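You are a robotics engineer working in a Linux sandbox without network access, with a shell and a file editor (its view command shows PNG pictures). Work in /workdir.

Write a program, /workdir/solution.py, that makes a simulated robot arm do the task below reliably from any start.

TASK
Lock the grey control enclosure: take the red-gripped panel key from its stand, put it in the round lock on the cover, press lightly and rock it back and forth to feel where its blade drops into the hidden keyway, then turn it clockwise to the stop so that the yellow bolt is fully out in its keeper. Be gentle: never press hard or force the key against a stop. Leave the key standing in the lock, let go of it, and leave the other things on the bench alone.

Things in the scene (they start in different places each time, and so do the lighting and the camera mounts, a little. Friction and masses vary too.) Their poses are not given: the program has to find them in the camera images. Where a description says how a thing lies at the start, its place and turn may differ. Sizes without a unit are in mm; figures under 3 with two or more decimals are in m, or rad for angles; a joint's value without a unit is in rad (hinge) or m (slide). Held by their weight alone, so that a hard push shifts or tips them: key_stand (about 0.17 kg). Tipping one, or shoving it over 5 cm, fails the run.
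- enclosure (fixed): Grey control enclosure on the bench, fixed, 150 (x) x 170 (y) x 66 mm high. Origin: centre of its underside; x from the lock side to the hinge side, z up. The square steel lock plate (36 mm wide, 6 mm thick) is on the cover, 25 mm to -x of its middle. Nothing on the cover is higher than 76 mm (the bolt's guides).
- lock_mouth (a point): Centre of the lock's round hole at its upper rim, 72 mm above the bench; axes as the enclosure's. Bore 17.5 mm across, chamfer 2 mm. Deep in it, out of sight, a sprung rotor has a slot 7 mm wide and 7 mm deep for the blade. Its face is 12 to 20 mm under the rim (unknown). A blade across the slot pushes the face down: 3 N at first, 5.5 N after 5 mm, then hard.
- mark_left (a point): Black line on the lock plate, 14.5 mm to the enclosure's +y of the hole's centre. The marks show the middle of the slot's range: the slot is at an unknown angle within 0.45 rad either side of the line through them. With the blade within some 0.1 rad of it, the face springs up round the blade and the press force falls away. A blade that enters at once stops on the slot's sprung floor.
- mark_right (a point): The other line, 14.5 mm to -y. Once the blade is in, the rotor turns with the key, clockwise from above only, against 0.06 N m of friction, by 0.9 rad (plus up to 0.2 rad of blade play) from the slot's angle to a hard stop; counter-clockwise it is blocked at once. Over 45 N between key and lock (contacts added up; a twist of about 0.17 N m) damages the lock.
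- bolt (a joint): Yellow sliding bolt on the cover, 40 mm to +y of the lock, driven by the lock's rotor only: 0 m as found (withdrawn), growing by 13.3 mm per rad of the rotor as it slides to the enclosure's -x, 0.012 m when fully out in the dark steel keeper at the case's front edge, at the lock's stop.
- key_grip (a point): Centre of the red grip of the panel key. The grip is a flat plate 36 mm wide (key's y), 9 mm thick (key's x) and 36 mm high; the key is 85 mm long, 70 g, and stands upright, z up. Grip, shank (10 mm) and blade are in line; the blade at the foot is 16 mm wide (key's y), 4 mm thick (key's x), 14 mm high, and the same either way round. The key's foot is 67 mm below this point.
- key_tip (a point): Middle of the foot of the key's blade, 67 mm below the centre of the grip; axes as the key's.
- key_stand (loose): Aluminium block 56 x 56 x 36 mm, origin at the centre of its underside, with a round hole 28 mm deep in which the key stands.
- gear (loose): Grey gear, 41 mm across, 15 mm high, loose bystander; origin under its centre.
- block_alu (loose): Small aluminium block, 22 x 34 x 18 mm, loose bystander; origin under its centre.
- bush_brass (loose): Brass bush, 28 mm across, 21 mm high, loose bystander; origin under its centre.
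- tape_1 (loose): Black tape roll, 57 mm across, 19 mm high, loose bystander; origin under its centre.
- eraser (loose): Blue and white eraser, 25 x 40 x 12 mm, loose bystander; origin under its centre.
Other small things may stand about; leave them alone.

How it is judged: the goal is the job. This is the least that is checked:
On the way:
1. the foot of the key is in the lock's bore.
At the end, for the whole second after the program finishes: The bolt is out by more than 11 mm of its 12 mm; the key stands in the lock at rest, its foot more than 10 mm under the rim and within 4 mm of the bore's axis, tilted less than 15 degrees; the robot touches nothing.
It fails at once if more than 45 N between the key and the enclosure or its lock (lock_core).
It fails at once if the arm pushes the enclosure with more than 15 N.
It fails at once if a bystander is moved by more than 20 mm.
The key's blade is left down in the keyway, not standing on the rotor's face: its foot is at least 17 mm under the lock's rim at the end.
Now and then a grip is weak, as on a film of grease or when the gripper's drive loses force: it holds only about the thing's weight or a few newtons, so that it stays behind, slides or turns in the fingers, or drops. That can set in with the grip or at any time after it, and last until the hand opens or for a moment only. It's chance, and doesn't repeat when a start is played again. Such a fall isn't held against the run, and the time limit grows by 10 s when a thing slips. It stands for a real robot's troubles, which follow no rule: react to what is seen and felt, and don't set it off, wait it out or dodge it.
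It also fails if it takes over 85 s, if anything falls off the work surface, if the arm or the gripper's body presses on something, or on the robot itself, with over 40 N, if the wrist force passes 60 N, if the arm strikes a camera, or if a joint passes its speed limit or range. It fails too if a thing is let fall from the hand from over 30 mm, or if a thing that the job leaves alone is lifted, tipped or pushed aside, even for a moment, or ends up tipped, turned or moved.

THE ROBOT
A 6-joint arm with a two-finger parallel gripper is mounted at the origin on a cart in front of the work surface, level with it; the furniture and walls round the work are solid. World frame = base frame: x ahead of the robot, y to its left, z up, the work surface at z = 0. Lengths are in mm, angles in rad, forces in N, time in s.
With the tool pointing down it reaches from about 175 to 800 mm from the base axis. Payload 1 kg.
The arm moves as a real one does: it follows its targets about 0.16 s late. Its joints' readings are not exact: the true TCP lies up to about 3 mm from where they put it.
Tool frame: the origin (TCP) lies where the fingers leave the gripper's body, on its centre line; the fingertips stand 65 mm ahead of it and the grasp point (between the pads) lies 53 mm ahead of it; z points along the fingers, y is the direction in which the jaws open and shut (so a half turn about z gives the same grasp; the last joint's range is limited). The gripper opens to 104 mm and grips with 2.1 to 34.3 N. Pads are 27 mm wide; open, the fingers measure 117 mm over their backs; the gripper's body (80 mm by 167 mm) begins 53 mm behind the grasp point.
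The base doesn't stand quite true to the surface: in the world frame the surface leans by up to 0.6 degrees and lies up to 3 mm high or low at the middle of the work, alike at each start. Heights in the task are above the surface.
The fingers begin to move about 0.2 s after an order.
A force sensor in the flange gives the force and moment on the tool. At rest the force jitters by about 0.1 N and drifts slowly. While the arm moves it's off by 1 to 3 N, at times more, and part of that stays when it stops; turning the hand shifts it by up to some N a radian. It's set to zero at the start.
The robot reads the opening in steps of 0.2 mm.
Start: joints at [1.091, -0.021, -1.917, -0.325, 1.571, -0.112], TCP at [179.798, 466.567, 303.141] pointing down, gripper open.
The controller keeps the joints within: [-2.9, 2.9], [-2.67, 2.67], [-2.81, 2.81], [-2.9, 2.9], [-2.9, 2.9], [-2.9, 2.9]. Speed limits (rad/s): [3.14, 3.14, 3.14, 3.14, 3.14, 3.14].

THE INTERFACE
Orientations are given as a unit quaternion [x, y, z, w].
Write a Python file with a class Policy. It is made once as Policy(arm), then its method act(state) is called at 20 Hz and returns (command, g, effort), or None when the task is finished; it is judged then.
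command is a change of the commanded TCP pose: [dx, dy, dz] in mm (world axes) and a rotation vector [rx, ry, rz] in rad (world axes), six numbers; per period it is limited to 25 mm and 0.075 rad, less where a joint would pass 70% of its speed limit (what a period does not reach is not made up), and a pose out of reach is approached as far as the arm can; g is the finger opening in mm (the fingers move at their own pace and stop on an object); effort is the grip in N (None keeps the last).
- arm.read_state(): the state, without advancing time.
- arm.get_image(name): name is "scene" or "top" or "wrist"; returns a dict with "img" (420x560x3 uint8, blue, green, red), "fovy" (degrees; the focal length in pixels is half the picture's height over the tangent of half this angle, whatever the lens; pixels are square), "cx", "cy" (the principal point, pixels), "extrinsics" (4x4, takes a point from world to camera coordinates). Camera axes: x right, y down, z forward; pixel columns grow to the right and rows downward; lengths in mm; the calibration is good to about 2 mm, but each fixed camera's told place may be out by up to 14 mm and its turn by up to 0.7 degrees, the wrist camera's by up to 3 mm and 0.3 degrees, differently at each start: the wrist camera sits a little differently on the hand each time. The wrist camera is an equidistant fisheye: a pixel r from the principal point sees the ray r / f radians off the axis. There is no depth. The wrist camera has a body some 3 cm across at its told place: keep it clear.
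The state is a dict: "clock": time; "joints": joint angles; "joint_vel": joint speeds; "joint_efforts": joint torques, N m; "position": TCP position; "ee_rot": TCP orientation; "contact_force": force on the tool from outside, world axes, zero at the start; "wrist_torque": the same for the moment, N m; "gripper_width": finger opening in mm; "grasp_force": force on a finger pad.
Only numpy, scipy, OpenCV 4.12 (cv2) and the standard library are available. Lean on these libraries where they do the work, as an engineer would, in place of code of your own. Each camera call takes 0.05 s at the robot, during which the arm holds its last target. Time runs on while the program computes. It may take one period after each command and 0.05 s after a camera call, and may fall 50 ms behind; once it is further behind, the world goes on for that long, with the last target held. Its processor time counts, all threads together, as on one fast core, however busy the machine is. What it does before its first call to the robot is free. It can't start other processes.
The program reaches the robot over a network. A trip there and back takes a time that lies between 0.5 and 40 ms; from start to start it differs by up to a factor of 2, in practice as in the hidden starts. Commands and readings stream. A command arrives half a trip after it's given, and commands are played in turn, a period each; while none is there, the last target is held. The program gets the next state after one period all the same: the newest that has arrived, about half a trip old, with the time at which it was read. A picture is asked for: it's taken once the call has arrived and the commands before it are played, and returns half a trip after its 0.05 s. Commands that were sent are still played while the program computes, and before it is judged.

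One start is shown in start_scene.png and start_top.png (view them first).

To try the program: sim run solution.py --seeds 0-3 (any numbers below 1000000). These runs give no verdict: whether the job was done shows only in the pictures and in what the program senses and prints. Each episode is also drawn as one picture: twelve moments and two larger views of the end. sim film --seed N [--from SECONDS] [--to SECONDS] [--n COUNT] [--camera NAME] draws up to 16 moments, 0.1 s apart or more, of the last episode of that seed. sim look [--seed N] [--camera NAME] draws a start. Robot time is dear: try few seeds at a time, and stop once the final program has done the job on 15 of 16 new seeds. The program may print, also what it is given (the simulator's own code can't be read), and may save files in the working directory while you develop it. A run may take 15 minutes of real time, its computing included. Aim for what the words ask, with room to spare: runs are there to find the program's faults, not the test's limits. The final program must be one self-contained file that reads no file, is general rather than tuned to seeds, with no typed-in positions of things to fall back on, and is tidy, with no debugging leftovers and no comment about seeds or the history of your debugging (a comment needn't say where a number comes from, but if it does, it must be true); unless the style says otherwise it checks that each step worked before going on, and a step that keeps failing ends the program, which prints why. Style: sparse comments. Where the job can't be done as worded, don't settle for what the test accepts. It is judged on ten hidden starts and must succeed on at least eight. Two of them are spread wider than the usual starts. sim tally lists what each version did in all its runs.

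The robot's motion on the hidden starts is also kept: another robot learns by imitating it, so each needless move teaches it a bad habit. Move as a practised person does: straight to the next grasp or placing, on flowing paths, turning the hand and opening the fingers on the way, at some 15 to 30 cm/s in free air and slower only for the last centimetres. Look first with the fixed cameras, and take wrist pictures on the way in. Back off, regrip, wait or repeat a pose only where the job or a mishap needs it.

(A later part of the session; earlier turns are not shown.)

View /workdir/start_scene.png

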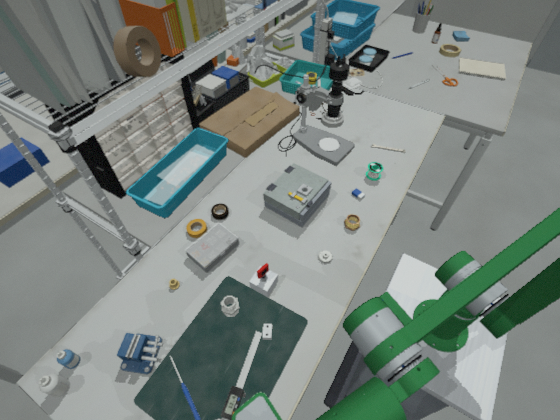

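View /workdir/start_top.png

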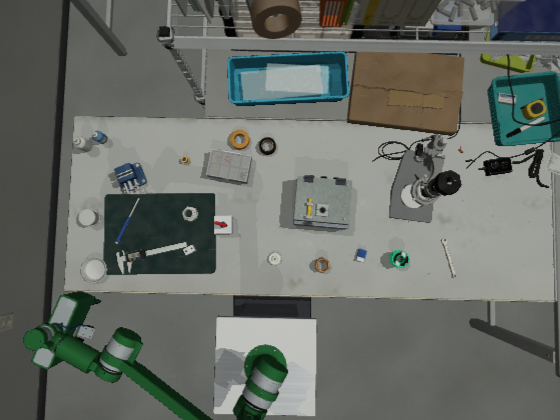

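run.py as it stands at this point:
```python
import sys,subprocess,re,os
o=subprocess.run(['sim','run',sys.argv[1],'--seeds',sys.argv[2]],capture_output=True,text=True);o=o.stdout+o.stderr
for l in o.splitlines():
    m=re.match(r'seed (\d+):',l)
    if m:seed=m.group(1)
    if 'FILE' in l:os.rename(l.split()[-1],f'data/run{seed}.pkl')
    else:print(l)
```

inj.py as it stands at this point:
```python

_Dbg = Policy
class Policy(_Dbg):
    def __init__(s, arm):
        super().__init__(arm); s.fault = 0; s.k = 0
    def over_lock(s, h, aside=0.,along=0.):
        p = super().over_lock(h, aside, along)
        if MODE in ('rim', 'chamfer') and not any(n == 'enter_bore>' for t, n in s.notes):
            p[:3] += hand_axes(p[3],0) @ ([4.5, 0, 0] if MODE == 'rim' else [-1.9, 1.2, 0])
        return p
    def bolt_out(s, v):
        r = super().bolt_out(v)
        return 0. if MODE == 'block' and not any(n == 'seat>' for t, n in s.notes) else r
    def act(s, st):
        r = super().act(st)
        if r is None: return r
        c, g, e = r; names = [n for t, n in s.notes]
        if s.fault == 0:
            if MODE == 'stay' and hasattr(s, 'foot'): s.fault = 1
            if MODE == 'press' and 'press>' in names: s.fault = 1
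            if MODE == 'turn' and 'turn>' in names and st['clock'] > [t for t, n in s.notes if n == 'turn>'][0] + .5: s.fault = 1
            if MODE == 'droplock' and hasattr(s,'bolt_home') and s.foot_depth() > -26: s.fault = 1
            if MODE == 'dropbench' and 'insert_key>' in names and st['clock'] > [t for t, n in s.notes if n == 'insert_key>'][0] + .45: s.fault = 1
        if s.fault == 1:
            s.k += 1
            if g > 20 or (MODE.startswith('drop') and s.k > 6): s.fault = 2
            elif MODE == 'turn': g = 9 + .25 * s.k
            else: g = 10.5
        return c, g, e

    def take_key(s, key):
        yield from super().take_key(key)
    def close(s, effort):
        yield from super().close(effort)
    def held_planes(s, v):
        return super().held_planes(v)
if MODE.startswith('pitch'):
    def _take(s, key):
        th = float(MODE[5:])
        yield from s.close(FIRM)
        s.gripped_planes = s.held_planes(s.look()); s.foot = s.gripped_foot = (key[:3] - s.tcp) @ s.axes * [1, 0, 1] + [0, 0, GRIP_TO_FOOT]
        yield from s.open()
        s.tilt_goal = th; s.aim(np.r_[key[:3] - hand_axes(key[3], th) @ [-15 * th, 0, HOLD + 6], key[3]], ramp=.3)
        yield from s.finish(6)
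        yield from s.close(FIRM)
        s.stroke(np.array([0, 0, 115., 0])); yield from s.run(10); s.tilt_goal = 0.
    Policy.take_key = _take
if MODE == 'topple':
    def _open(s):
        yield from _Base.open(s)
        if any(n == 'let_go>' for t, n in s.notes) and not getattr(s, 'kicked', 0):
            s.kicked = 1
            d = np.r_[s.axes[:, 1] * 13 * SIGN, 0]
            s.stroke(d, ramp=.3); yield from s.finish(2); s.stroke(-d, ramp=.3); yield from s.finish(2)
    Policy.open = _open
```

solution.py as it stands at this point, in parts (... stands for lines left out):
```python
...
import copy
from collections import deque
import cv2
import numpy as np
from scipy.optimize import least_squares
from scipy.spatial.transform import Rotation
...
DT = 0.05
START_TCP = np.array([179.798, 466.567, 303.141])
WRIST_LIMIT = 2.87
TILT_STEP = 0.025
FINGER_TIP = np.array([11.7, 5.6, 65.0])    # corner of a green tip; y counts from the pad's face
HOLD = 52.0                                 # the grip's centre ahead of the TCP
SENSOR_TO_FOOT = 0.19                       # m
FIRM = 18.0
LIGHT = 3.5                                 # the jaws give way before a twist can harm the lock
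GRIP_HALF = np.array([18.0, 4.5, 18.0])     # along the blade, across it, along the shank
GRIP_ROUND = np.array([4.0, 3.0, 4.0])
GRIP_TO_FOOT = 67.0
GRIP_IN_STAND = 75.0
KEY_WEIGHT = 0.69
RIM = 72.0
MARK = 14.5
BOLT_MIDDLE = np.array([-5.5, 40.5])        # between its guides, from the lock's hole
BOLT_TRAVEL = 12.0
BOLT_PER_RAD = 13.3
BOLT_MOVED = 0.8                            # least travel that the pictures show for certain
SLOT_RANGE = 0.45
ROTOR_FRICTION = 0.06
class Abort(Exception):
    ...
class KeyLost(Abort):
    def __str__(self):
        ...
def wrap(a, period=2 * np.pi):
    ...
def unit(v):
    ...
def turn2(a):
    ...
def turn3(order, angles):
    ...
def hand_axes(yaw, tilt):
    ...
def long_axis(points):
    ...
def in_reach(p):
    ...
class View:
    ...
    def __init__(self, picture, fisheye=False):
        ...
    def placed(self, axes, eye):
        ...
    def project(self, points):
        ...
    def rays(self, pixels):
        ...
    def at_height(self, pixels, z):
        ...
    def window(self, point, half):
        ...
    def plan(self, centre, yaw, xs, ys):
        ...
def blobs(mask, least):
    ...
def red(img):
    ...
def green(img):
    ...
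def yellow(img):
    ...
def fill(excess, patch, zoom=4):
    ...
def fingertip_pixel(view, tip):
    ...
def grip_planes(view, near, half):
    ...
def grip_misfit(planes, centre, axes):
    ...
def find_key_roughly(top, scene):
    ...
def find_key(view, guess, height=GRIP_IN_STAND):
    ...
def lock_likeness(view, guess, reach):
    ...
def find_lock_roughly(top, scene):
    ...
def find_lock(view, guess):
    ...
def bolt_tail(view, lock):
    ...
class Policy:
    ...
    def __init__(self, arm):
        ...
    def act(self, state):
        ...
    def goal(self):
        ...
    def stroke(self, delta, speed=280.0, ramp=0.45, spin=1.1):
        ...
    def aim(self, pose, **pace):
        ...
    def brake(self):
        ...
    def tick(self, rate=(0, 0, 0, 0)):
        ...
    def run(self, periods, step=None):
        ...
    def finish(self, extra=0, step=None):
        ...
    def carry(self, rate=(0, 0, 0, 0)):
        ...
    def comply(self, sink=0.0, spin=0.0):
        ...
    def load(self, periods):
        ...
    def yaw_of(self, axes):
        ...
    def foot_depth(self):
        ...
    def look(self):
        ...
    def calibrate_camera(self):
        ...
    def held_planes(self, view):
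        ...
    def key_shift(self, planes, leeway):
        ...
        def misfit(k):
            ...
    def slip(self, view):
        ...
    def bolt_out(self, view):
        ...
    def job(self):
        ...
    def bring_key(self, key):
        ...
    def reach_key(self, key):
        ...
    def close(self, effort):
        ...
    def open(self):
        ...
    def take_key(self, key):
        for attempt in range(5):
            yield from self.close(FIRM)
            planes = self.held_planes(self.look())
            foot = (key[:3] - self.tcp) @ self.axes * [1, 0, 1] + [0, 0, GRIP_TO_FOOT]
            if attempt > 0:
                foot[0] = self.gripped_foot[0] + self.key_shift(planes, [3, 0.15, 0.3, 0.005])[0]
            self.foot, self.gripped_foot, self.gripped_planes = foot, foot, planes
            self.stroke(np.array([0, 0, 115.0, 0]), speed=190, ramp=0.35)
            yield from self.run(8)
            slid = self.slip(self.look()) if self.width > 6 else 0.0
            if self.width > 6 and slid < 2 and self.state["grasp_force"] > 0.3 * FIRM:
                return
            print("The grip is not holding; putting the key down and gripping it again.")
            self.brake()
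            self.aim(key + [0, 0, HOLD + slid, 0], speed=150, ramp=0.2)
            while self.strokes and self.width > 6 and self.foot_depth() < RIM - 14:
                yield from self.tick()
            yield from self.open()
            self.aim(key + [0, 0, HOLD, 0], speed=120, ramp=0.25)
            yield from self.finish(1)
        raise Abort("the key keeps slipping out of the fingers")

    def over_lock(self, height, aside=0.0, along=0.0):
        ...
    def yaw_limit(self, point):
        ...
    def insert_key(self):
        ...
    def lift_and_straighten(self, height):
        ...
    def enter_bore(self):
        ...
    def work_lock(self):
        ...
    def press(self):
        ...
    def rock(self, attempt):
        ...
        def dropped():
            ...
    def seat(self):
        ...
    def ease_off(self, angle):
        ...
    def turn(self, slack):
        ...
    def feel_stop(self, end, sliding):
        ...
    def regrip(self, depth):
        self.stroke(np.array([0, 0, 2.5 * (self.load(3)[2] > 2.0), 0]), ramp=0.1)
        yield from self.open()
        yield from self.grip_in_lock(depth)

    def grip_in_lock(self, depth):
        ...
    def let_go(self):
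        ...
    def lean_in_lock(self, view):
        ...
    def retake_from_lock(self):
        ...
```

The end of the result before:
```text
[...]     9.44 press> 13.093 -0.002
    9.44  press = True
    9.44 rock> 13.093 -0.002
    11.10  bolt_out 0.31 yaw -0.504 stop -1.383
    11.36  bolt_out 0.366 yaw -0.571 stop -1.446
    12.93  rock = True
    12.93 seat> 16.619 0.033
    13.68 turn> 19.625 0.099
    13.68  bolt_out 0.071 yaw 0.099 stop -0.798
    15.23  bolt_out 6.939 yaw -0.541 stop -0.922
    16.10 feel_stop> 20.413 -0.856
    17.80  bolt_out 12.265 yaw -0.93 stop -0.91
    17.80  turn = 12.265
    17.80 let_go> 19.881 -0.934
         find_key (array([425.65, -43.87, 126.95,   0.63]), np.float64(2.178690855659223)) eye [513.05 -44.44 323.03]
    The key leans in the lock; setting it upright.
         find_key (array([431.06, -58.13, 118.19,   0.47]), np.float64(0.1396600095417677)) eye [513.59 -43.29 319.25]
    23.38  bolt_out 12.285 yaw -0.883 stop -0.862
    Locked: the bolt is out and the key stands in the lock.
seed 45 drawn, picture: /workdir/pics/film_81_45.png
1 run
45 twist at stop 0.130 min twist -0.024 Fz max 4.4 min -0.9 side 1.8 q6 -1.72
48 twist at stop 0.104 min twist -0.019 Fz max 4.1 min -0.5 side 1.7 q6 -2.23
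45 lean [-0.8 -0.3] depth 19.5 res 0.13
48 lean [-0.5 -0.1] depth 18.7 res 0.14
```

```bash
cd /workdir && awk 'length>112{print FILENAME": "FNR": "length}' solution.py; python3 -m pyflakes solution.py 2>/dev/null; md5sum solution.py; sim run solution.py --seeds 1100-1107
```

```text
18fbeee4b88c22179d882d2bbd5bba15  solution.py
seed 1100: ran (21.17 s)
  peaks (forces smoothed over 0.04 s; joint_speed as a share of its limit): {'wrist_N': 2.7, 'joint_speed': 0.3}
  printed:
    Locked: the bolt is out and the key stands in the lock.
seed 1101: ran (20.72 s)
  peaks (forces smoothed over 0.04 s; joint_speed as a share of its limit): {'wrist_N': 3.11, 'joint_speed': 0.26}
  printed:
    Locked: the bolt is out and the key stands in the lock.
seed 1102: ran (8.52 s)
  peaks (forces smoothed over 0.04 s; joint_speed as a share of its limit): {'wrist_N': 38.66, 'joint_speed': 0.36}
  printed:
    The grip is not holding; putting the key down and gripping it again.
    The key fell from the hand; looking for it.
    Stopped: the key does not stand upright in its stand
seed 1103: ran (16.77 s)
  peaks (forces smoothed over 0.04 s; joint_speed as a share of its limit): {'wrist_N': 3.07, 'joint_speed': 0.4}
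  printed:
    Locked: the bolt is out and the key stands in the lock.
seed 1104: ran (17.86 s)
  peaks (forces smoothed over 0.04 s; joint_speed as a share of its limit): {'wrist_N': 2.71, 'joint_speed': 0.31}
  printed:
    Locked: the bolt is out and the key stands in the lock.
seed 1105: ran (17.56 s)
  peaks (forces smoothed over 0.04 s; joint_speed as a share of its limit): {'wrist_N': 3.98, 'joint_speed': 0.33}
  printed:
    Locked: the bolt is out and the key stands in the lock.
seed 1106: ran (21.52 s)
  peaks (forces smoothed over 0.04 s; joint_speed as a share of its limit): {'wrist_N': 6.13, 'joint_speed': 0.31}
  printed:
    Locked: the bolt is out and the key stands in the lock.
seed 1107: ran (16.81 s)
  peaks (forces smoothed over 0.04 s; joint_speed as a share of its limit): {'wrist_N': 2.88, 'joint_speed': 0.26}
  printed:
    Locked: the bolt is out and the key stands in the lock.
seed 1100 drawn, picture: /workdir/pics/film_89_1100.png
seed 1101 drawn, picture: /workdir/pics/film_89_1101.png
seed 1102 drawn, picture: /workdir/pics/film_89_1102.png
seed 1103 drawn, picture: /workdir/pics/film_89_1103.png
seed 1104 drawn, picture: /workdir/pics/film_89_1104.png
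seed 1105 drawn, picture: /workdir/pics/film_89_1105.png
seed 1106 drawn, picture: /workdir/pics/film_89_1106.png
seed 1107 drawn, picture: /workdir/pics/film_89_1107.png
8 run
```

```bash
cd /workdir && sim film --seed 1102 --from 3.5 --to 8.5 --n 16; sim film --seed 1102 --from 3.5 --to 8.5 --n 16 --camera wrist; sim tally | tail -3
```

View /workdir/pics/film_89_1102.png

```text
picture: /workdir/pics/part_2_1102.png
picture: /workdir/pics/part_3_1102.png
version 27, inj_t.py: 1 runs, on seeds 48; peak wrist force 3 N, highest fall 0 mm, largest shift of a thing to be left alone 0 mm
version 28, inj_t.py: 1 runs, on seeds 45; peak wrist force 3 N, highest fall 0 mm, largest shift of a thing to be left alone 0 mm
version 29, solution.py as it stands: 8 runs, on seeds 1100-1107; peak wrist force 39 N, highest fall 1 mm, largest shift of a thing to be left alone 2 mm
```

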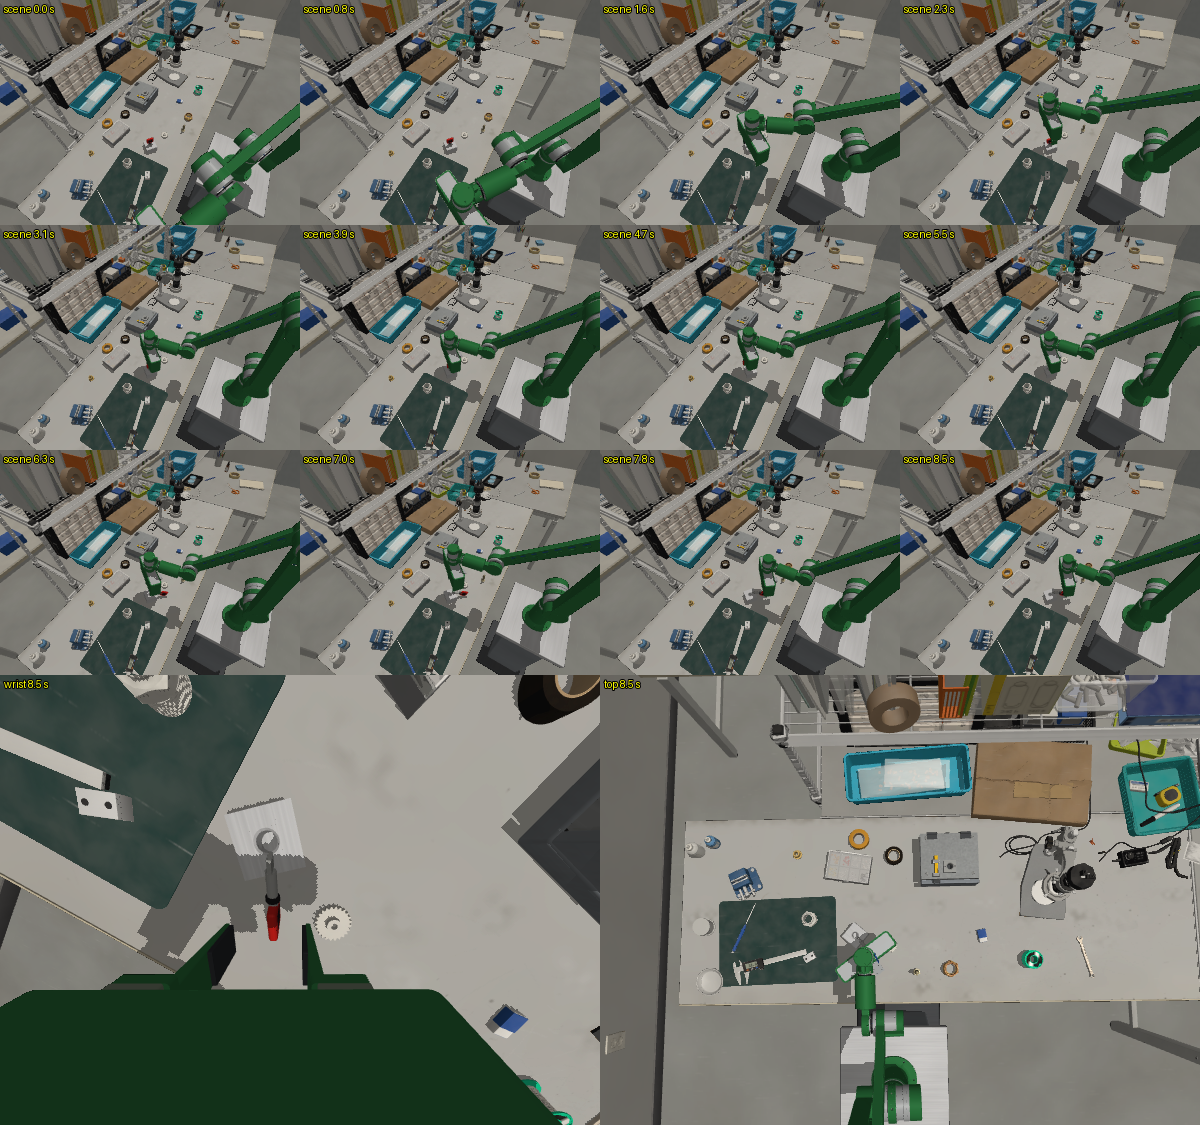

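View /workdir/pics/part_3_1102.png

```bash
cd /workdir && sim film --seed 1102 --from 4.3 --to 5.9 --n 16 --camera wrist
```

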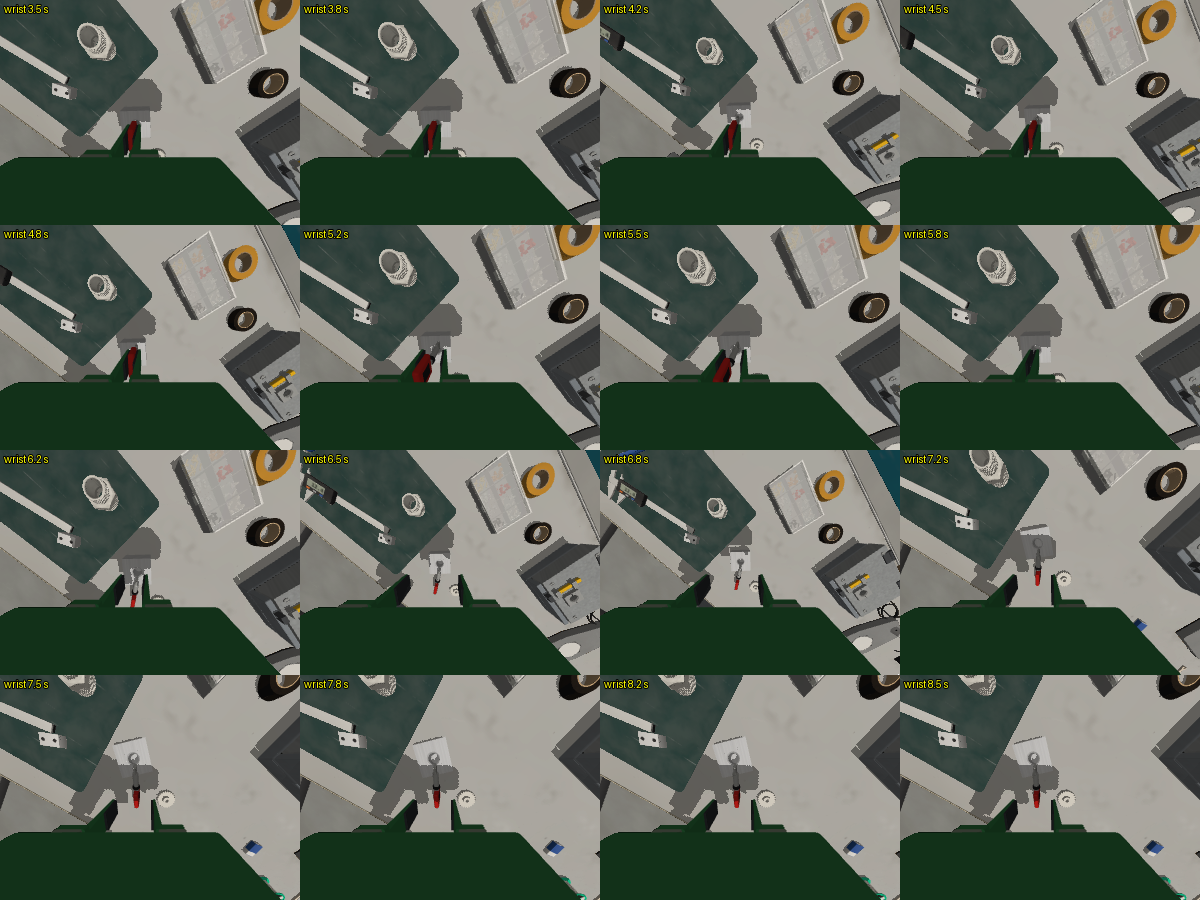

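```text
picture: /workdir/pics/part_4_1102.png
```

View /workdir/pics/part_4_1102.png

```bash
cd /workdir && python3 - <<'E'
import pickle,glob,re
from solution import *
np.set_printoptions(precision=1,suppress=True,linewidth=220)
for f in sorted(glob.glob('data/run*.pkl'),key=lambda f:int(re.findall(r'\d+',f)[0])):
    d=pickle.load(open(f,'rb'));L=d['log'];N=d['notes']
    T=lambda n:[a for a,b in N if b==n]
    if not T('take_key>') or 'shift' not in d:continue
    t0=T('take_key>')[0];t1=(T('rock>')+[99])[0]
    P=Policy(None);out=[];first=None;z0=[s for s in L if s['clock']>=t0][0]['position'][2]
    n,p,s=[q for q in d['pics'] if q[0]=='wrist'][0];v=View(p,True);v.eye=v.eye+v.axes@d['shift'];A=Rotation.from_quat(s['ee_rot']).as_matrix()
    P.mount=A.T@v.axes,(v.eye-s['position'])@A
    for n,p,s in d['pics']:
        if n!='wrist' or not t0<s['clock']<t1:continue
        v=View(p,True)
        try:
            if first is None: first=1;P.gripped_planes=P.held_planes(v);P.gripped_foot=np.array([0,0,119.]);continue
            z=P.slip(v);out.append('%.1fs h%.0f z%.1f p%.2f F%.0f'%(s['clock']-t0,s['position'][2]-z0,z,P.pitch,s['grasp_force']))
            if abs(z)>1 or s['grasp_force']<10:first=2
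        except Exception as e: out.append('lost')
    if first==2:print(f[8:-4],' | '.join(out))
d=pickle.load(open('data/run48.pkl','rb'));t0=[a for a,b in d['notes'] if b=='take_key>'][0]
for s in d['log']:
    if t0<s['clock']<t0+1.6:print('%.2f'%(s['clock']-t0),np.array(s['position']),s['pose'][2].round(1),s['gripper_width'],round(s['grasp_force'],1),np.array(s['contact_force']))
E
```

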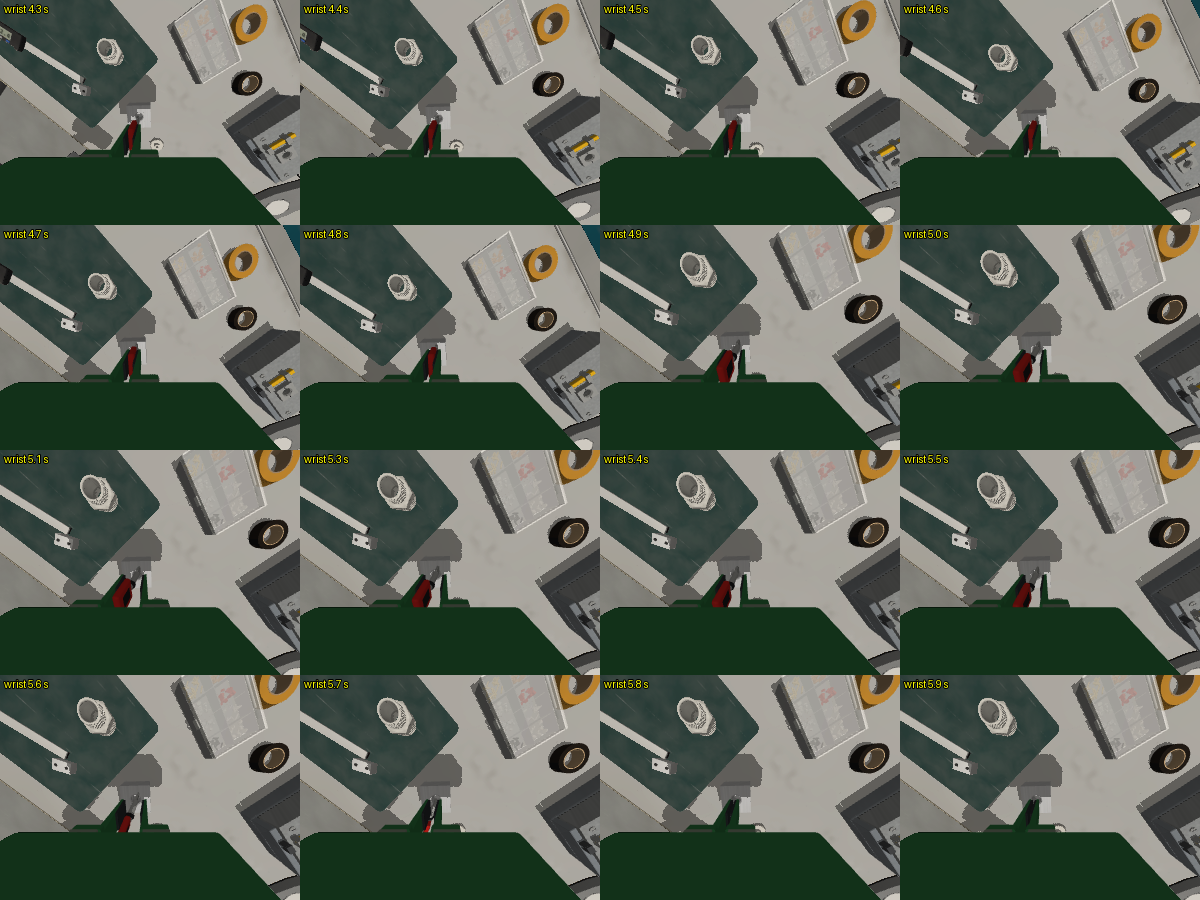

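```text
6 0.8s h14 z0.1 p-0.01 F18 | 2.2s h119 z5.4 p-0.01 F18 | 2.6s h107 z5.5 p-0.02 F18 | 3.1s h84 z5.5 p-0.02 F18 | 4.9s h60 z5.4 p-0.01 F18
11 0.8s h15 z3.8 p-0.00 F18 | 2.8s h120 z4.6 p-0.01 F18 | 3.2s h104 z4.7 p-0.01 F18 | 3.7s h79 z4.1 p-0.01 F18 | 5.4s h56 z4.1 p-0.02 F18
16 0.8s h13 z-0.4 p0.00 F18 | 2.0s h117 z0.1 p-0.01 F18 | 2.4s h102 z0.3 p-0.01 F18 | 2.9s h77 z0.2 p-0.01 F18 | 4.7s h53 z3.8 p-0.01 F18
30 0.9s h14 z17.6 p-0.01 F0 | 2.1s h-4 z0.2 p0.01 F18 | 2.6s h14 z0.4 p-0.01 F18 | 4.3s h121 z0.4 p-0.00 F18 | 4.7s h105 z0.5 p-0.02 F18 | 5.2s h80 z0.4 p-0.01 F18 | 7.0s h57 z0.3 p-0.01 F18
33 0.8s h15 z0.0 p-0.02 F18 | 2.4s h120 z0.1 p-0.01 F18 | 2.8s h104 z0.1 p-0.01 F18 | 3.3s h80 z0.2 p-0.01 F18 | 8.3s h116 z26.7 p0.01 F18 | 8.7s h111 z26.7 p0.01 F18 | 9.1s h107 z26.7 p0.01 F18 | 10.8s h82 z26.8 p0.01 F18
37 0.8s h15 z-0.0 p-0.00 F18 | 2.3s h118 z0.5 p0.01 F18 | 2.7s h103 z0.4 p0.01 F18 | 3.2s h78 z0.3 p0.00 F18 | 7.0s h117 z19.1 p0.02 F18 | 7.4s h108 z19.2 p0.01 F18 | 7.8s h97 z19.1 p0.01 F18 | 9.5s h74 z18.7 p0.01 F18
38 0.8s h15 z-0.0 p-0.01 F18 | 2.4s h118 z0.3 p0.01 F18 | 2.8s h103 z0.3 p0.00 F18 | 3.3s h77 z0.3 p-0.01 F18 | 4.4s h94 z72.4 p-0.26 F0
47 0.9s h13 z2.0 p0.00 F18 | 2.7s h-5 z-0.8 p-0.01 F18 | 3.1s h14 z-0.6 p-0.00 F18 | 4.5s h120 z-0.6 p-0.00 F18 | 5.0s h105 z-0.6 p-0.01 F18 | 5.5s h79 z-0.6 p-0.01 F18 | 7.2s h56 z-0.8 p-0.01 F18
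0.05 [586.3 314.9 125.7] 123.6 26.076 0.0 [-0.2  0.3 -0.1]
0.10 [586.4 315.  124.8] 123.6 26.076 0.0 [-0.4  0.8 -0.2]
0.15 [586.5 314.9 124.4] 123.6 26.076 0.0 [-0.1  1.1 -0.2]
0.20 [586.6 314.9 124.2] 123.6 26.076 0.0 [-0.2  0.9  0.1]
0.25 [586.5 315.1 124.1] 123.6 19.716 0.0 [-0.3  0.9  0.4]
0.30 [586.4 315.2 124. ] 123.6 8.904 9.8 [-0.   1.1  1.1]
0.35 [586.3 315.4 124. ] 124.0 8.904 18.0 [-0.2  1.4  0.3]
0.46 [586.3 315.5 124. ] 125.5 8.904 18.0 [-0.1  1.6  0.9]
0.51 [586.2 315.6 124. ] 129.1 8.904 18.0 [-0.   1.7  0.8]
0.56 [586.2 315.6 124. ] 135.1 8.904 18.0 [-0.   1.4  1.1]
0.61 [585.8 315.5 124. ] 143.2 8.904 18.0 [0.3 1.5 0.1]
0.66 [584.9 315.2 124.8] 152.4 8.904 18.0 [-0.3  1.7 -1.9]
0.71 [584.4 314.8 128.1] 162.0 8.904 18.0 [-0.1  0.8 -1. ]
0.76 [584.4 314.9 134.1] 171.6 8.904 18.0 [ 0.2  0.9 -2.6]
0.81 [584.8 315.2 142.3] 181.1 8.904 18.0 [-0.1  1.6 -2.9]
0.91 [585.5 316.2 159.3] 190.8 8.904 18.0 [ 0.4  2.9 -0.2]
0.96 [585.3 316.  165.8] 200.4 8.904 18.0 [-0.   1.5 -1.3]
1.01 [584.8 315.8 172.6] 210.2 8.904 18.0 [-0.   0.6 -1.2]
1.06 [584.2 315.4 180.7] 219.6 8.904 18.0 [ 0.3  2.1 -1.6]
1.11 [583.1 314.5 189.7] 228.0 8.904 18.0 [1.9 1.3 0.4]
1.16 [581.4 312.5 199.3] 234.3 8.904 18.0 [ 0.5  3.  -1.5]
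1.21 [580.8 306.6 209.8] 238.3 8.904 18.0 [ 1.6  2.3 -1.6]
1.26 [579.3 298.3 219.2] 240.3 8.904 18.0 [0.3 1.9 0.2]
1.31 [577.2 288.1 226.8] 241.0 8.904 18.0 [-0.9  2.3  0.2]
1.36 [574.8 276.4 232.6] 241.4 8.904 18.0 [-0.2  1.4 -0.8]
1.41 [572.  263.8 236.6] 241.8 8.904 18.0 [-0.6  3.3 -0.2]
1.46 [568.9 250.6 238.9] 242.2 8.904 18.0 [0.5 1.9 0.2]
1.51 [565.8 237.1 240.3] 242.6 8.904 18.0 [-1.7  0.8  0.5]
1.56 [562.7 223.4 241.2] 243.0 8.904 18.0 [-0.3  1.2  0. ]
```

```bash
cd /workdir && python3 - <<'E'
s=open('solution.py').read()
a=s.index("            self.stroke(np.array([0, 0, 115.0, 0]), speed=190, ramp=0.35)");b=s.index("            yield from self.open()\n            self.aim(key + [0, 0, HOLD, 0]")
s=s[:a]+'''            # The grip is checked while the foot is still in the stand, where it can safely be put down.
            self.stroke(np.array([0, 0, 29.0, 0]), speed=58, ramp=0.15)
            yield from self.run(8)
            if self.width > 6 and self.slip(self.look()) < 2 and self.state["grasp_force"] > 0.3 * FIRM:
                self.stroke(np.array([0, 0, 86.0, 0]), speed=190, ramp=0.3)
                yield from self.run(4, self.carry)
                return
            print("The grip is not holding; putting the key down and gripping it again.")
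            self.strokes = []
            yield from self.run(4)
            if self.width > 6:
                self.aim(key + [0, 0, HOLD + self.slip(self.look()), 0], speed=80, ramp=0.2)
                yield from self.finish(-1)
'''+s[b:]
open('solution.py','w').write(s)
E
sed -n '/def take_key/,/def over_lock/p' solution.py
cat >> inj.py <<'E'
if MODE == 'blip':
    _a = Policy.act
    def _act(s, st):
        r = _a(s, st)
        if r is not None and hasattr(s, 'foot'):
            s.k += 1
            if 4 <= s.k <= 4: r = r[0], 10.5, r[2]
        return r
    Policy.act = _act
E
for m in "blip 1102" "stay 49"; do set -- $m; (cat solution.py dbg.py; echo "MODE='$1'"; cat inj.py) > inj_t.py; python3 run.py inj_t.py $2 | grep -v 'find_\|bolt_out'; done
python3 - <<'E'
import pickle,numpy as np
np.set_printoptions(precision=1,suppress=True,linewidth=220)
for sd in (1102,49):
  d=pickle.load(open(f'/workdir/data/run{sd}.pkl','rb'));t0=[a for a,b in d['notes'] if b=='take_key>'][0];t1=[a for a,b in d['notes'] if b=='insert_key>'][0]
  pt=[s['clock'] for n,p,s in d['pics']]
  for s in d['log']:
    if t0+.3<s['clock']<t1+.5:print('%.2f'%(s['clock']-t0),np.array(s['position']),s['pose'][2].round(1),round(s['gripper_width'],1),round(s['grasp_force'],1),np.array(s['contact_force']),'*'*(s['clock'] in pt))
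E
```

```text
    def take_key(self, key):
        for attempt in range(5):
            yield from self.close(FIRM)
            planes = self.held_planes(self.look())
            foot = (key[:3] - self.tcp) @ self.axes * [1, 0, 1] + [0, 0, GRIP_TO_FOOT]
            if attempt > 0:
                foot[0] = self.gripped_foot[0] + self.key_shift(planes, [3, 0.15, 0.3, 0.005])[0]
            self.foot, self.gripped_foot, self.gripped_planes = foot, foot, planes
            # The grip is checked while the foot is still in the stand, where it can safely be put down.
            self.stroke(np.array([0, 0, 29.0, 0]), speed=58, ramp=0.15)
            yield from self.run(8)
            if self.width > 6 and self.slip(self.look()) < 2 and self.state["grasp_force"] > 0.3 * FIRM:
                self.stroke(np.array([0, 0, 86.0, 0]), speed=190, ramp=0.3)
                yield from self.run(4, self.carry)
                return
            print("The grip is not holding; putting the key down and gripping it again.")
            self.strokes = []
            yield from self.run(4)
            if self.width > 6:
                self.aim(key + [0, 0, HOLD + self.slip(self.look()), 0], speed=80, ramp=0.2)
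                yield from self.finish(-1)
            yield from self.open()
            self.aim(key + [0, 0, HOLD, 0], speed=120, ramp=0.25)
            yield from self.finish(1)
        raise Abort("the key keeps slipping out of the fingers")

    def over_lock(self, height, aside=0.0, along=0.0):
seed 1102: ran (19.18 s)
  peaks (forces smoothed over 0.04 s; joint_speed as a share of its limit): {'wrist_N': 3.18, 'joint_speed': 0.32}
  printed:
    3.13 take_key>
    4.00  slip 3.585 [  0.08   0.   123.  ] -0.035
    The grip is not holding; putting the key down and gripping it again.
    4.26  slip 9.153 [  0.08   0.   128.57] -0.014
    6.53 insert_key> 41.942 -0.705
    9.11 enter_bore> -16.517 -0.002
    10.87 press> 7.415 -0.002
    12.43  press = True
    12.43  enter_bore = True
    12.43 press> 21.182 -0.003
    12.43  press = True
    12.43 rock> 21.182 -0.003
    14.08  rock = True
    14.08 seat> 23.633 -0.498
    14.08 turn> 23.633 -0.498
    15.86 feel_stop> 23.482 -1.207
    16.66  turn = 11.638
    16.66 let_go> 22.7 -1.226
    Locked: the bolt is out and the key stands in the lock.
seed 1102 drawn, picture: /workdir/pics/film_90_1102.png
1 run
seed 49: ran (19.96 s)
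  peaks (forces smoothed over 0.04 s; joint_speed as a share of its limit): {'wrist_N': 2.91, 'joint_speed': 0.28}
  printed:
    3.47 take_key>
    4.27  slip 11.164 [  0.06   0.   130.52] 0.009
    The grip is not holding; putting the key down and gripping it again.
    4.53  slip 16.363 [  3.57   0.   135.72] 0.046
    6.78 insert_key> 41.095 0.23
    9.14 enter_bore> -16.099 -0.002
    10.89 press> 7.462 -0.002
    12.25  press = True
    12.25  enter_bore = True
    12.25 press> 19.314 -0.006
    12.25  press = True
    12.25 rock> 19.314 -0.006
    13.30  rock = True
    13.30 seat> 23.537 -0.263
    14.10 turn> 26.478 -0.484
    16.36 feel_stop> 27.142 -1.433
    17.46  turn = 11.941
    17.46 let_go> 26.704 -1.467
    Locked: the bolt is out and the key stands in the lock.
seed 49 drawn, picture: /workdir/pics/film_91_49.png
1 run
0.35 [426.4 109.2 124.9] 124.5 8.9 18.0 [-0.2  0.2  1.6] 
0.40 [426.5 109.2 124.9] 125.2 8.9 18.0 [-0.5  0.1  2.1] *
0.52 [426.5 109.2 124.9] 127.4 8.9 18.0 [-0.5  0.1  2.7] 
0.57 [426.5 109.2 124.9] 130.3 8.9 18.0 [-0.4 -0.   2.8] 
0.62 [426.3 109.2 124.9] 133.2 8.9 18.0 [ 0.5 -0.2  2.1] 
0.67 [425.5 109.3 125. ] 136.1 8.9 18.0 [-0.3  0.1 -0.5] 
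0.72 [425.  109.8 126.3] 139.0 8.9 18.0 [ 0.4  1.2 -0.7] 
0.77 [424.7 109.8 128.4] 141.9 8.9 18.0 [-0.4  0.8 -1.4] 
0.82 [424.8 109.7 131.2] 144.8 8.9 18.0 [-0.4  1.3 -0.4] 
0.87 [425.2 109.6 134.4] 144.8 9.8 0.0 [-0.   0.3  0.6] *
0.97 [425.7 109.5 140.6] 144.8 8.9 18.0 [-1.3  0.3 -0.7] 
1.02 [425.8 109.5 142.3] 144.8 8.9 18.0 [-0.5 -0.1 -0.9] 
1.08 [425.9 109.6 143.3] 144.8 8.9 18.0 [-0.4  0.1 -1.5] 
1.12 [425.9 109.6 143.8] 144.4 8.9 18.0 [-0.6  0.3 -1.6] *
1.23 [425.9 109.6 144.3] 143.0 8.9 18.0 [-0.6  0.5 -1. ] 
1.28 [426.  109.5 144.4] 140.6 8.9 18.0 [-0.6  0.4 -1.1] 
1.33 [426.  109.5 144.4] 137.8 8.9 18.0 [-0.7  0.3 -0.8] 
1.38 [426.4 109.6 144.4] 135.4 8.9 18.0 [-0.3  0.1 -0.3] 
1.43 [426.9 109.6 143.4] 134.0 8.9 18.0 [-0.5  0.1 -0.5] 
1.48 [427.3 109.5 141.8] 133.6 8.9 18.0 [-0.6 -0.4 -0.5] 
1.53 [427.2 109.2 139.6] 133.6 8.9 18.0 [-0.6 -0.7 -0.5] 
1.58 [427.  109.4 137.6] 133.6 8.9 18.0 [ 0.1 -0.3  0.1] 
1.63 [426.7 109.7 136.1] 133.6 8.9 18.0 [ 0.1  0.  -0.7] 
1.68 [426.6 109.7 135.2] 133.6 8.9 18.0 [ 0.3  0.4 -0.8] 
1.73 [426.7 109.7 134.9] 133.6 13.6 0.0 [0.4 1.  0.2] 
1.78 [426.8 109.7 134.7] 133.5 22.5 0.0 [0.3 0.6 0.2] 
1.83 [426.7 109.7 134.5] 132.9 26.1 0.0 [0.9 0.8 0.2] 
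1.88 [426.6 109.7 134.3] 131.7 27.3 0.0 [0.4 0.6 0.4] 
1.93 [426.6 109.6 134. ] 130.0 27.8 0.0 [0.2 0.2 0.4] 
1.98 [426.5 109.6 133.5] 128.2 28.0 0.0 [ 0.  -0.3 -0.1] 
2.03 [426.5 109.6 132.7] 126.5 28.0 0.0 [ 0.1  0.1 -0.1] 
2.08 [426.4 109.6 131.4] 125.3 28.0 0.0 [ 0.4  0.3 -0.4] 
2.13 [426.3 109.6 129.9] 124.6 28.0 0.0 [ 0.2 -0.4 -0.2] 
2.18 [426.2 109.6 128.4] 124.5 28.0 0.0 [-0.1 -1.4  0.1] 
2.23 [426.2 109.5 127. ] 124.5 28.0 0.0 [-0.8 -0.7  0.3] 
2.28 [426.1 109.5 125.9] 124.5 28.0 0.0 [-0.8 -0.4 -0.1] 
2.33 [426.1 109.5 125.3] 124.5 28.0 0.0 [-0.3 -0.1  0.2] 
2.38 [426.1 109.5 124.9] 124.5 28.0 0.0 [ 0.2 -0.4  0.2] 
2.43 [426.2 109.5 124.7] 124.5 28.0 0.0 [-0.2 -0.2  0.2] 
2.48 [426.2 109.5 124.7] 124.5 28.0 0.0 [-0.  -0.3  0.5] 
2.53 [426.2 109.5 124.6] 124.5 23.3 0.0 [ 0.2 -0.3  0.5] 
2.58 [426.2 109.5 124.6] 124.5 12.3 0.0 [ 0.2 -0.3  0.2] 
2.63 [426.2 109.5 124.6] 124.5 8.9 18.0 [-0.  -0.4  0.5] 
2.68 [426.2 109.5 124.6] 125.2 8.9 18.0 [-0.3 -0.3  0.5] *
2.79 [426.2 109.5 124.6] 127.4 8.9 18.0 [-0.1 -0.2  0.4] 
2.84 [426.2 109.5 124.6] 130.3 8.9 18.0 [-0.2 -0.2  0.3] 
2.89 [426.  109.5 124.6] 133.2 8.9 18.0 [ 0.7  0.1 -0.1] 
2.94 [425.4 109.4 124.9] 136.1 8.9 18.0 [-0.7  0.5 -0.9] 
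2.99 [424.9 109.4 126.3] 139.0 8.9 18.0 [-0.1 -0.1 -0.8] 
3.04 [424.7 109.5 128.5] 141.9 8.9 18.0 [ 0.2  0.4 -0.9] 
3.09 [424.9 109.5 131.3] 144.8 8.9 18.0 [-0.  -0.5 -1.3] 
3.14 [425.1 109.4 134.4] 148.2 8.9 18.0 [ 0.3 -0.6 -1.3] *
3.25 [425.8 109.4 140.8] 153.3 8.9 18.0 [ 0.8 -0.  -0.1] 
3.30 [425.8 109.5 142.9] 160.2 8.9 18.0 [ 0.2 -0.2 -0.6] 
3.35 [425.6 109.4 145.4] 168.3 8.9 18.0 [-0.2 -0.6 -1.3] 
3.40 [425.6 109.4 149.2] 177.4 8.9 18.0 [ 0.1  0.8 -1.9] 
3.45 [425.7 109.4 154.4] 187.0 8.9 18.0 [-0.5  0.8 -1.6] 
3.50 [425.8 109.4 160.8] 196.7 8.9 18.0 [ 0.5  1.1 -1.5] 
3.55 [426.  109.5 168.4] 206.4 8.9 18.0 [-0.8  0.2 -1.4] 
3.60 [426.6 109.3 176.8] 216.3 8.9 18.0 [ 0.2  0.7 -1.3] 
3.65 [427.5 109.1 185.8] 225.8 8.9 18.0 [ 0.2  1.9 -1. ] 
3.70 [429.7 106.  195. ] 233.7 8.9 18.0 [ 0.8  1.4 -0.6] 
3.75 [433.1 101.4 204.6] 239.0 8.9 18.0 [ 1.   0.1 -1.2] 
3.80 [437.7  94.9 213.9] 241.7 8.9 18.0 [ 1.2  0.  -2.1] 
3.85 [443.5  86.8 222.6] 242.8 8.9 18.0 [-0.8  1.2 -0.6] 
0.30 [524.1  79.1 125. ] 124.7 8.9 9.6 [ 2.1  0.6 -0.1] 
0.35 [524.2  79.1 125.1] 125.4 8.9 18.0 [ 0.7 -0.1  0.4] *
0.45 [524.2  79.1 125.1] 127.6 8.9 18.0 [0.6 0.2 1.2] 
0.50 [524.2  79.1 125.1] 130.5 8.9 18.0 [0.6 0.3 1. ] 
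0.55 [524.1  79.1 125.1] 133.4 8.9 18.0 [ 0.7 -0.4  1.1] 
0.60 [523.3  79.1 125.2] 136.3 8.9 18.0 [ 0.3  0.2 -0.9] 
0.65 [523.   79.1 126.8] 139.2 10.0 0.0 [ 0.7 -0.4 -0.1] 
0.70 [522.8  79.1 129. ] 142.1 10.4 0.0 [1.1 0.4 0.5] 
0.75 [522.9  79.1 131.8] 145.0 10.4 0.0 [ 1.1 -0.3 -0.4] 
0.80 [523.2  79.1 135. ] 145.0 10.4 0.0 [ 0.9 -0.8  0.4] *
0.91 [523.8  79.2 141.4] 145.0 10.6 0.0 [ 1.  -0.5  0.1] 
0.96 [523.9  79.2 143. ] 145.0 10.6 0.0 [ 0.5  0.  -0.5] 
1.01 [523.9  79.2 143.8] 145.0 10.6 0.0 [ 0.8 -0.3 -0. ] 
1.06 [523.8  79.2 144.2] 144.9 10.6 0.0 [ 1.1 -0.1  0.3] *
1.16 [523.8  79.2 144.6] 144.4 10.6 0.0 [ 1.4 -0.1 -0.2] 
1.21 [523.9  79.2 144.7] 143.5 10.6 0.0 [ 1.2 -0.  -0.4] 
1.26 [523.9  79.2 144.7] 142.6 10.6 0.0 [ 1.1 -0.2 -0.3] 
1.31 [523.9  79.2 144.7] 141.7 10.6 0.0 [ 1.  -0.  -0.1] 
1.36 [524.2  79.2 144.9] 141.2 10.6 0.0 [1.2 0.1 0. ] 
1.41 [524.4  79.2 144.7] 141.1 10.6 0.0 [ 1.5 -0.  -0.2] 
1.46 [524.6  79.2 144.1] 141.1 10.6 0.0 [ 0.8  0.5 -0.6] 
1.51 [524.7  79.2 143.6] 141.1 10.6 0.0 [ 0.9 -0.1 -0.4] 
1.56 [524.8  79.2 143.2] 141.1 10.6 0.0 [ 0.7  0.2 -0.3] 
1.61 [524.8  79.2 142.8] 141.1 10.6 0.0 [ 0.7 -0.1 -0.4] 
1.66 [524.8  79.2 142.5] 141.1 16.7 0.0 [ 0.6 -0.3  0.1] 
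1.71 [524.6  79.2 142.2] 140.8 24.0 0.0 [ 1.1 -0.1 -0.3] 
1.76 [524.5  79.2 141.9] 139.7 26.7 0.0 [ 1.4 -0.  -0.2] 
1.81 [524.4  79.2 141.6] 137.5 27.6 0.0 [ 1.4  0.2 -0.3] 
1.86 [524.4  79.2 141.2] 134.5 27.8 0.0 [ 1.3  0.5 -0. ] 
1.91 [524.4  79.2 140.3] 131.3 28.0 0.0 [0.8 0.3 0.4] 
1.96 [524.3  79.2 138.8] 128.3 28.0 0.0 [ 1.2 -0.   0.4] 
2.01 [524.3  79.2 136.5] 126.1 28.0 0.0 [ 0.8 -0.   0.3] 
2.06 [524.2  79.2 133.8] 125.0 28.0 0.0 [ 1.4 -0.4 -0.5] 
2.11 [524.   79.2 131. ] 124.7 28.0 0.0 [ 0.4 -0.5 -0.2] 
2.16 [523.9  79.2 128.6] 124.7 28.0 0.0 [ 0.3 -0.  -0.3] 
2.21 [523.8  79.2 126.9] 124.7 28.0 0.0 [ 0.3 -0.2 -0.9] 
2.26 [523.9  79.2 125.9] 124.7 28.0 0.0 [ 0.4 -0.  -0.6] 
2.31 [523.9  79.2 125.4] 124.7 28.0 0.0 [ 0.  -0.6 -0.1] 
2.36 [524.   79.2 125.1] 124.7 28.0 0.0 [ 0.5 -0.4 -0.1] 
2.41 [524.   79.2 125. ] 124.7 28.0 0.0 [ 0.5 -0.2  0. ] 
2.46 [524.   79.2 124.9] 124.7 21.8 0.0 [ 0.6 -0.1 -0.1] 
2.51 [524.   79.2 124.8] 124.7 10.4 0.1 [-0.1 -0.2  0.1] 
2.56 [524.   79.2 124.8] 124.7 8.9 18.0 [ 0.2 -0.3  0.2] 
2.61 [524.   79.2 124.8] 125.4 8.9 18.0 [ 0.5 -0.4  0.2] *
2.72 [524.   79.2 124.8] 127.6 8.9 18.0 [ 0.5 -0.4  0.1] 
2.77 [524.   79.2 124.8] 130.5 8.9 18.0 [ 0.6 -0.3 -0. ] 
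2.82 [523.9  79.2 124.8] 133.4 8.9 18.0 [ 0.9 -0.2 -0. ] 
2.87 [523.2  79.1 125. ] 136.3 8.9 18.0 [ 0.6 -0.7 -1.4] 
2.92 [522.9  79.1 126.5] 139.2 8.9 18.0 [ 0.2 -0.7 -1.7] 
2.97 [522.6  79.1 128.6] 142.1 8.9 18.0 [-0.3  0.2 -2. ] 
3.02 [522.7  79.1 131.5] 145.0 8.9 18.0 [ 0.4  0.6 -0.7] 
3.07 [523.   79.1 134.8] 148.4 8.9 18.0 [ 1.  -0.1 -1.4] *
3.17 [523.6  79.2 140.9] 153.5 8.9 18.0 [ 1.4 -0.  -0.6] 
3.22 [523.6  79.2 143.2] 160.5 8.9 18.0 [ 1.1  0.3 -0.2] 
3.27 [523.5  79.2 146. ] 168.6 8.9 18.0 [ 1.5 -0.4 -1.2] 
3.32 [523.4  79.2 150. ] 177.6 8.9 18.0 [ 0.  -1.1 -1.9] 
3.37 [523.6  79.2 155.5] 187.2 8.9 18.0 [ 0.2 -1.  -1.8] 
3.42 [523.7  79.2 162.3] 196.9 8.9 18.0 [ 1.8  0.4 -1.4] 
3.47 [523.8  79.1 170.1] 206.7 8.9 18.0 [ 0.9  0.2 -2.1] 
3.52 [523.8  78.8 178.7] 216.7 8.9 18.0 [ 1.3  0.5 -1.6] 
3.57 [523.7  78.1 187.9] 226.2 8.9 18.0 [ 3.3 -0.2 -0.8] 
3.62 [523.9  74.1 197.3] 234.2 8.9 18.0 [ 0.7 -0.5 -0.2] 
3.67 [524.2  67.8 206.9] 239.6 8.9 18.0 [ 2.3 -0.4 -1. ] 
3.72 [524.5  59.2 216.4] 242.4 8.9 18.0 [ 1.2  1.2 -1.4] 
3.77 [525.   48.7 224.9] 243.5 8.9 18.0 [-0.1  0.8 -0.6]
```

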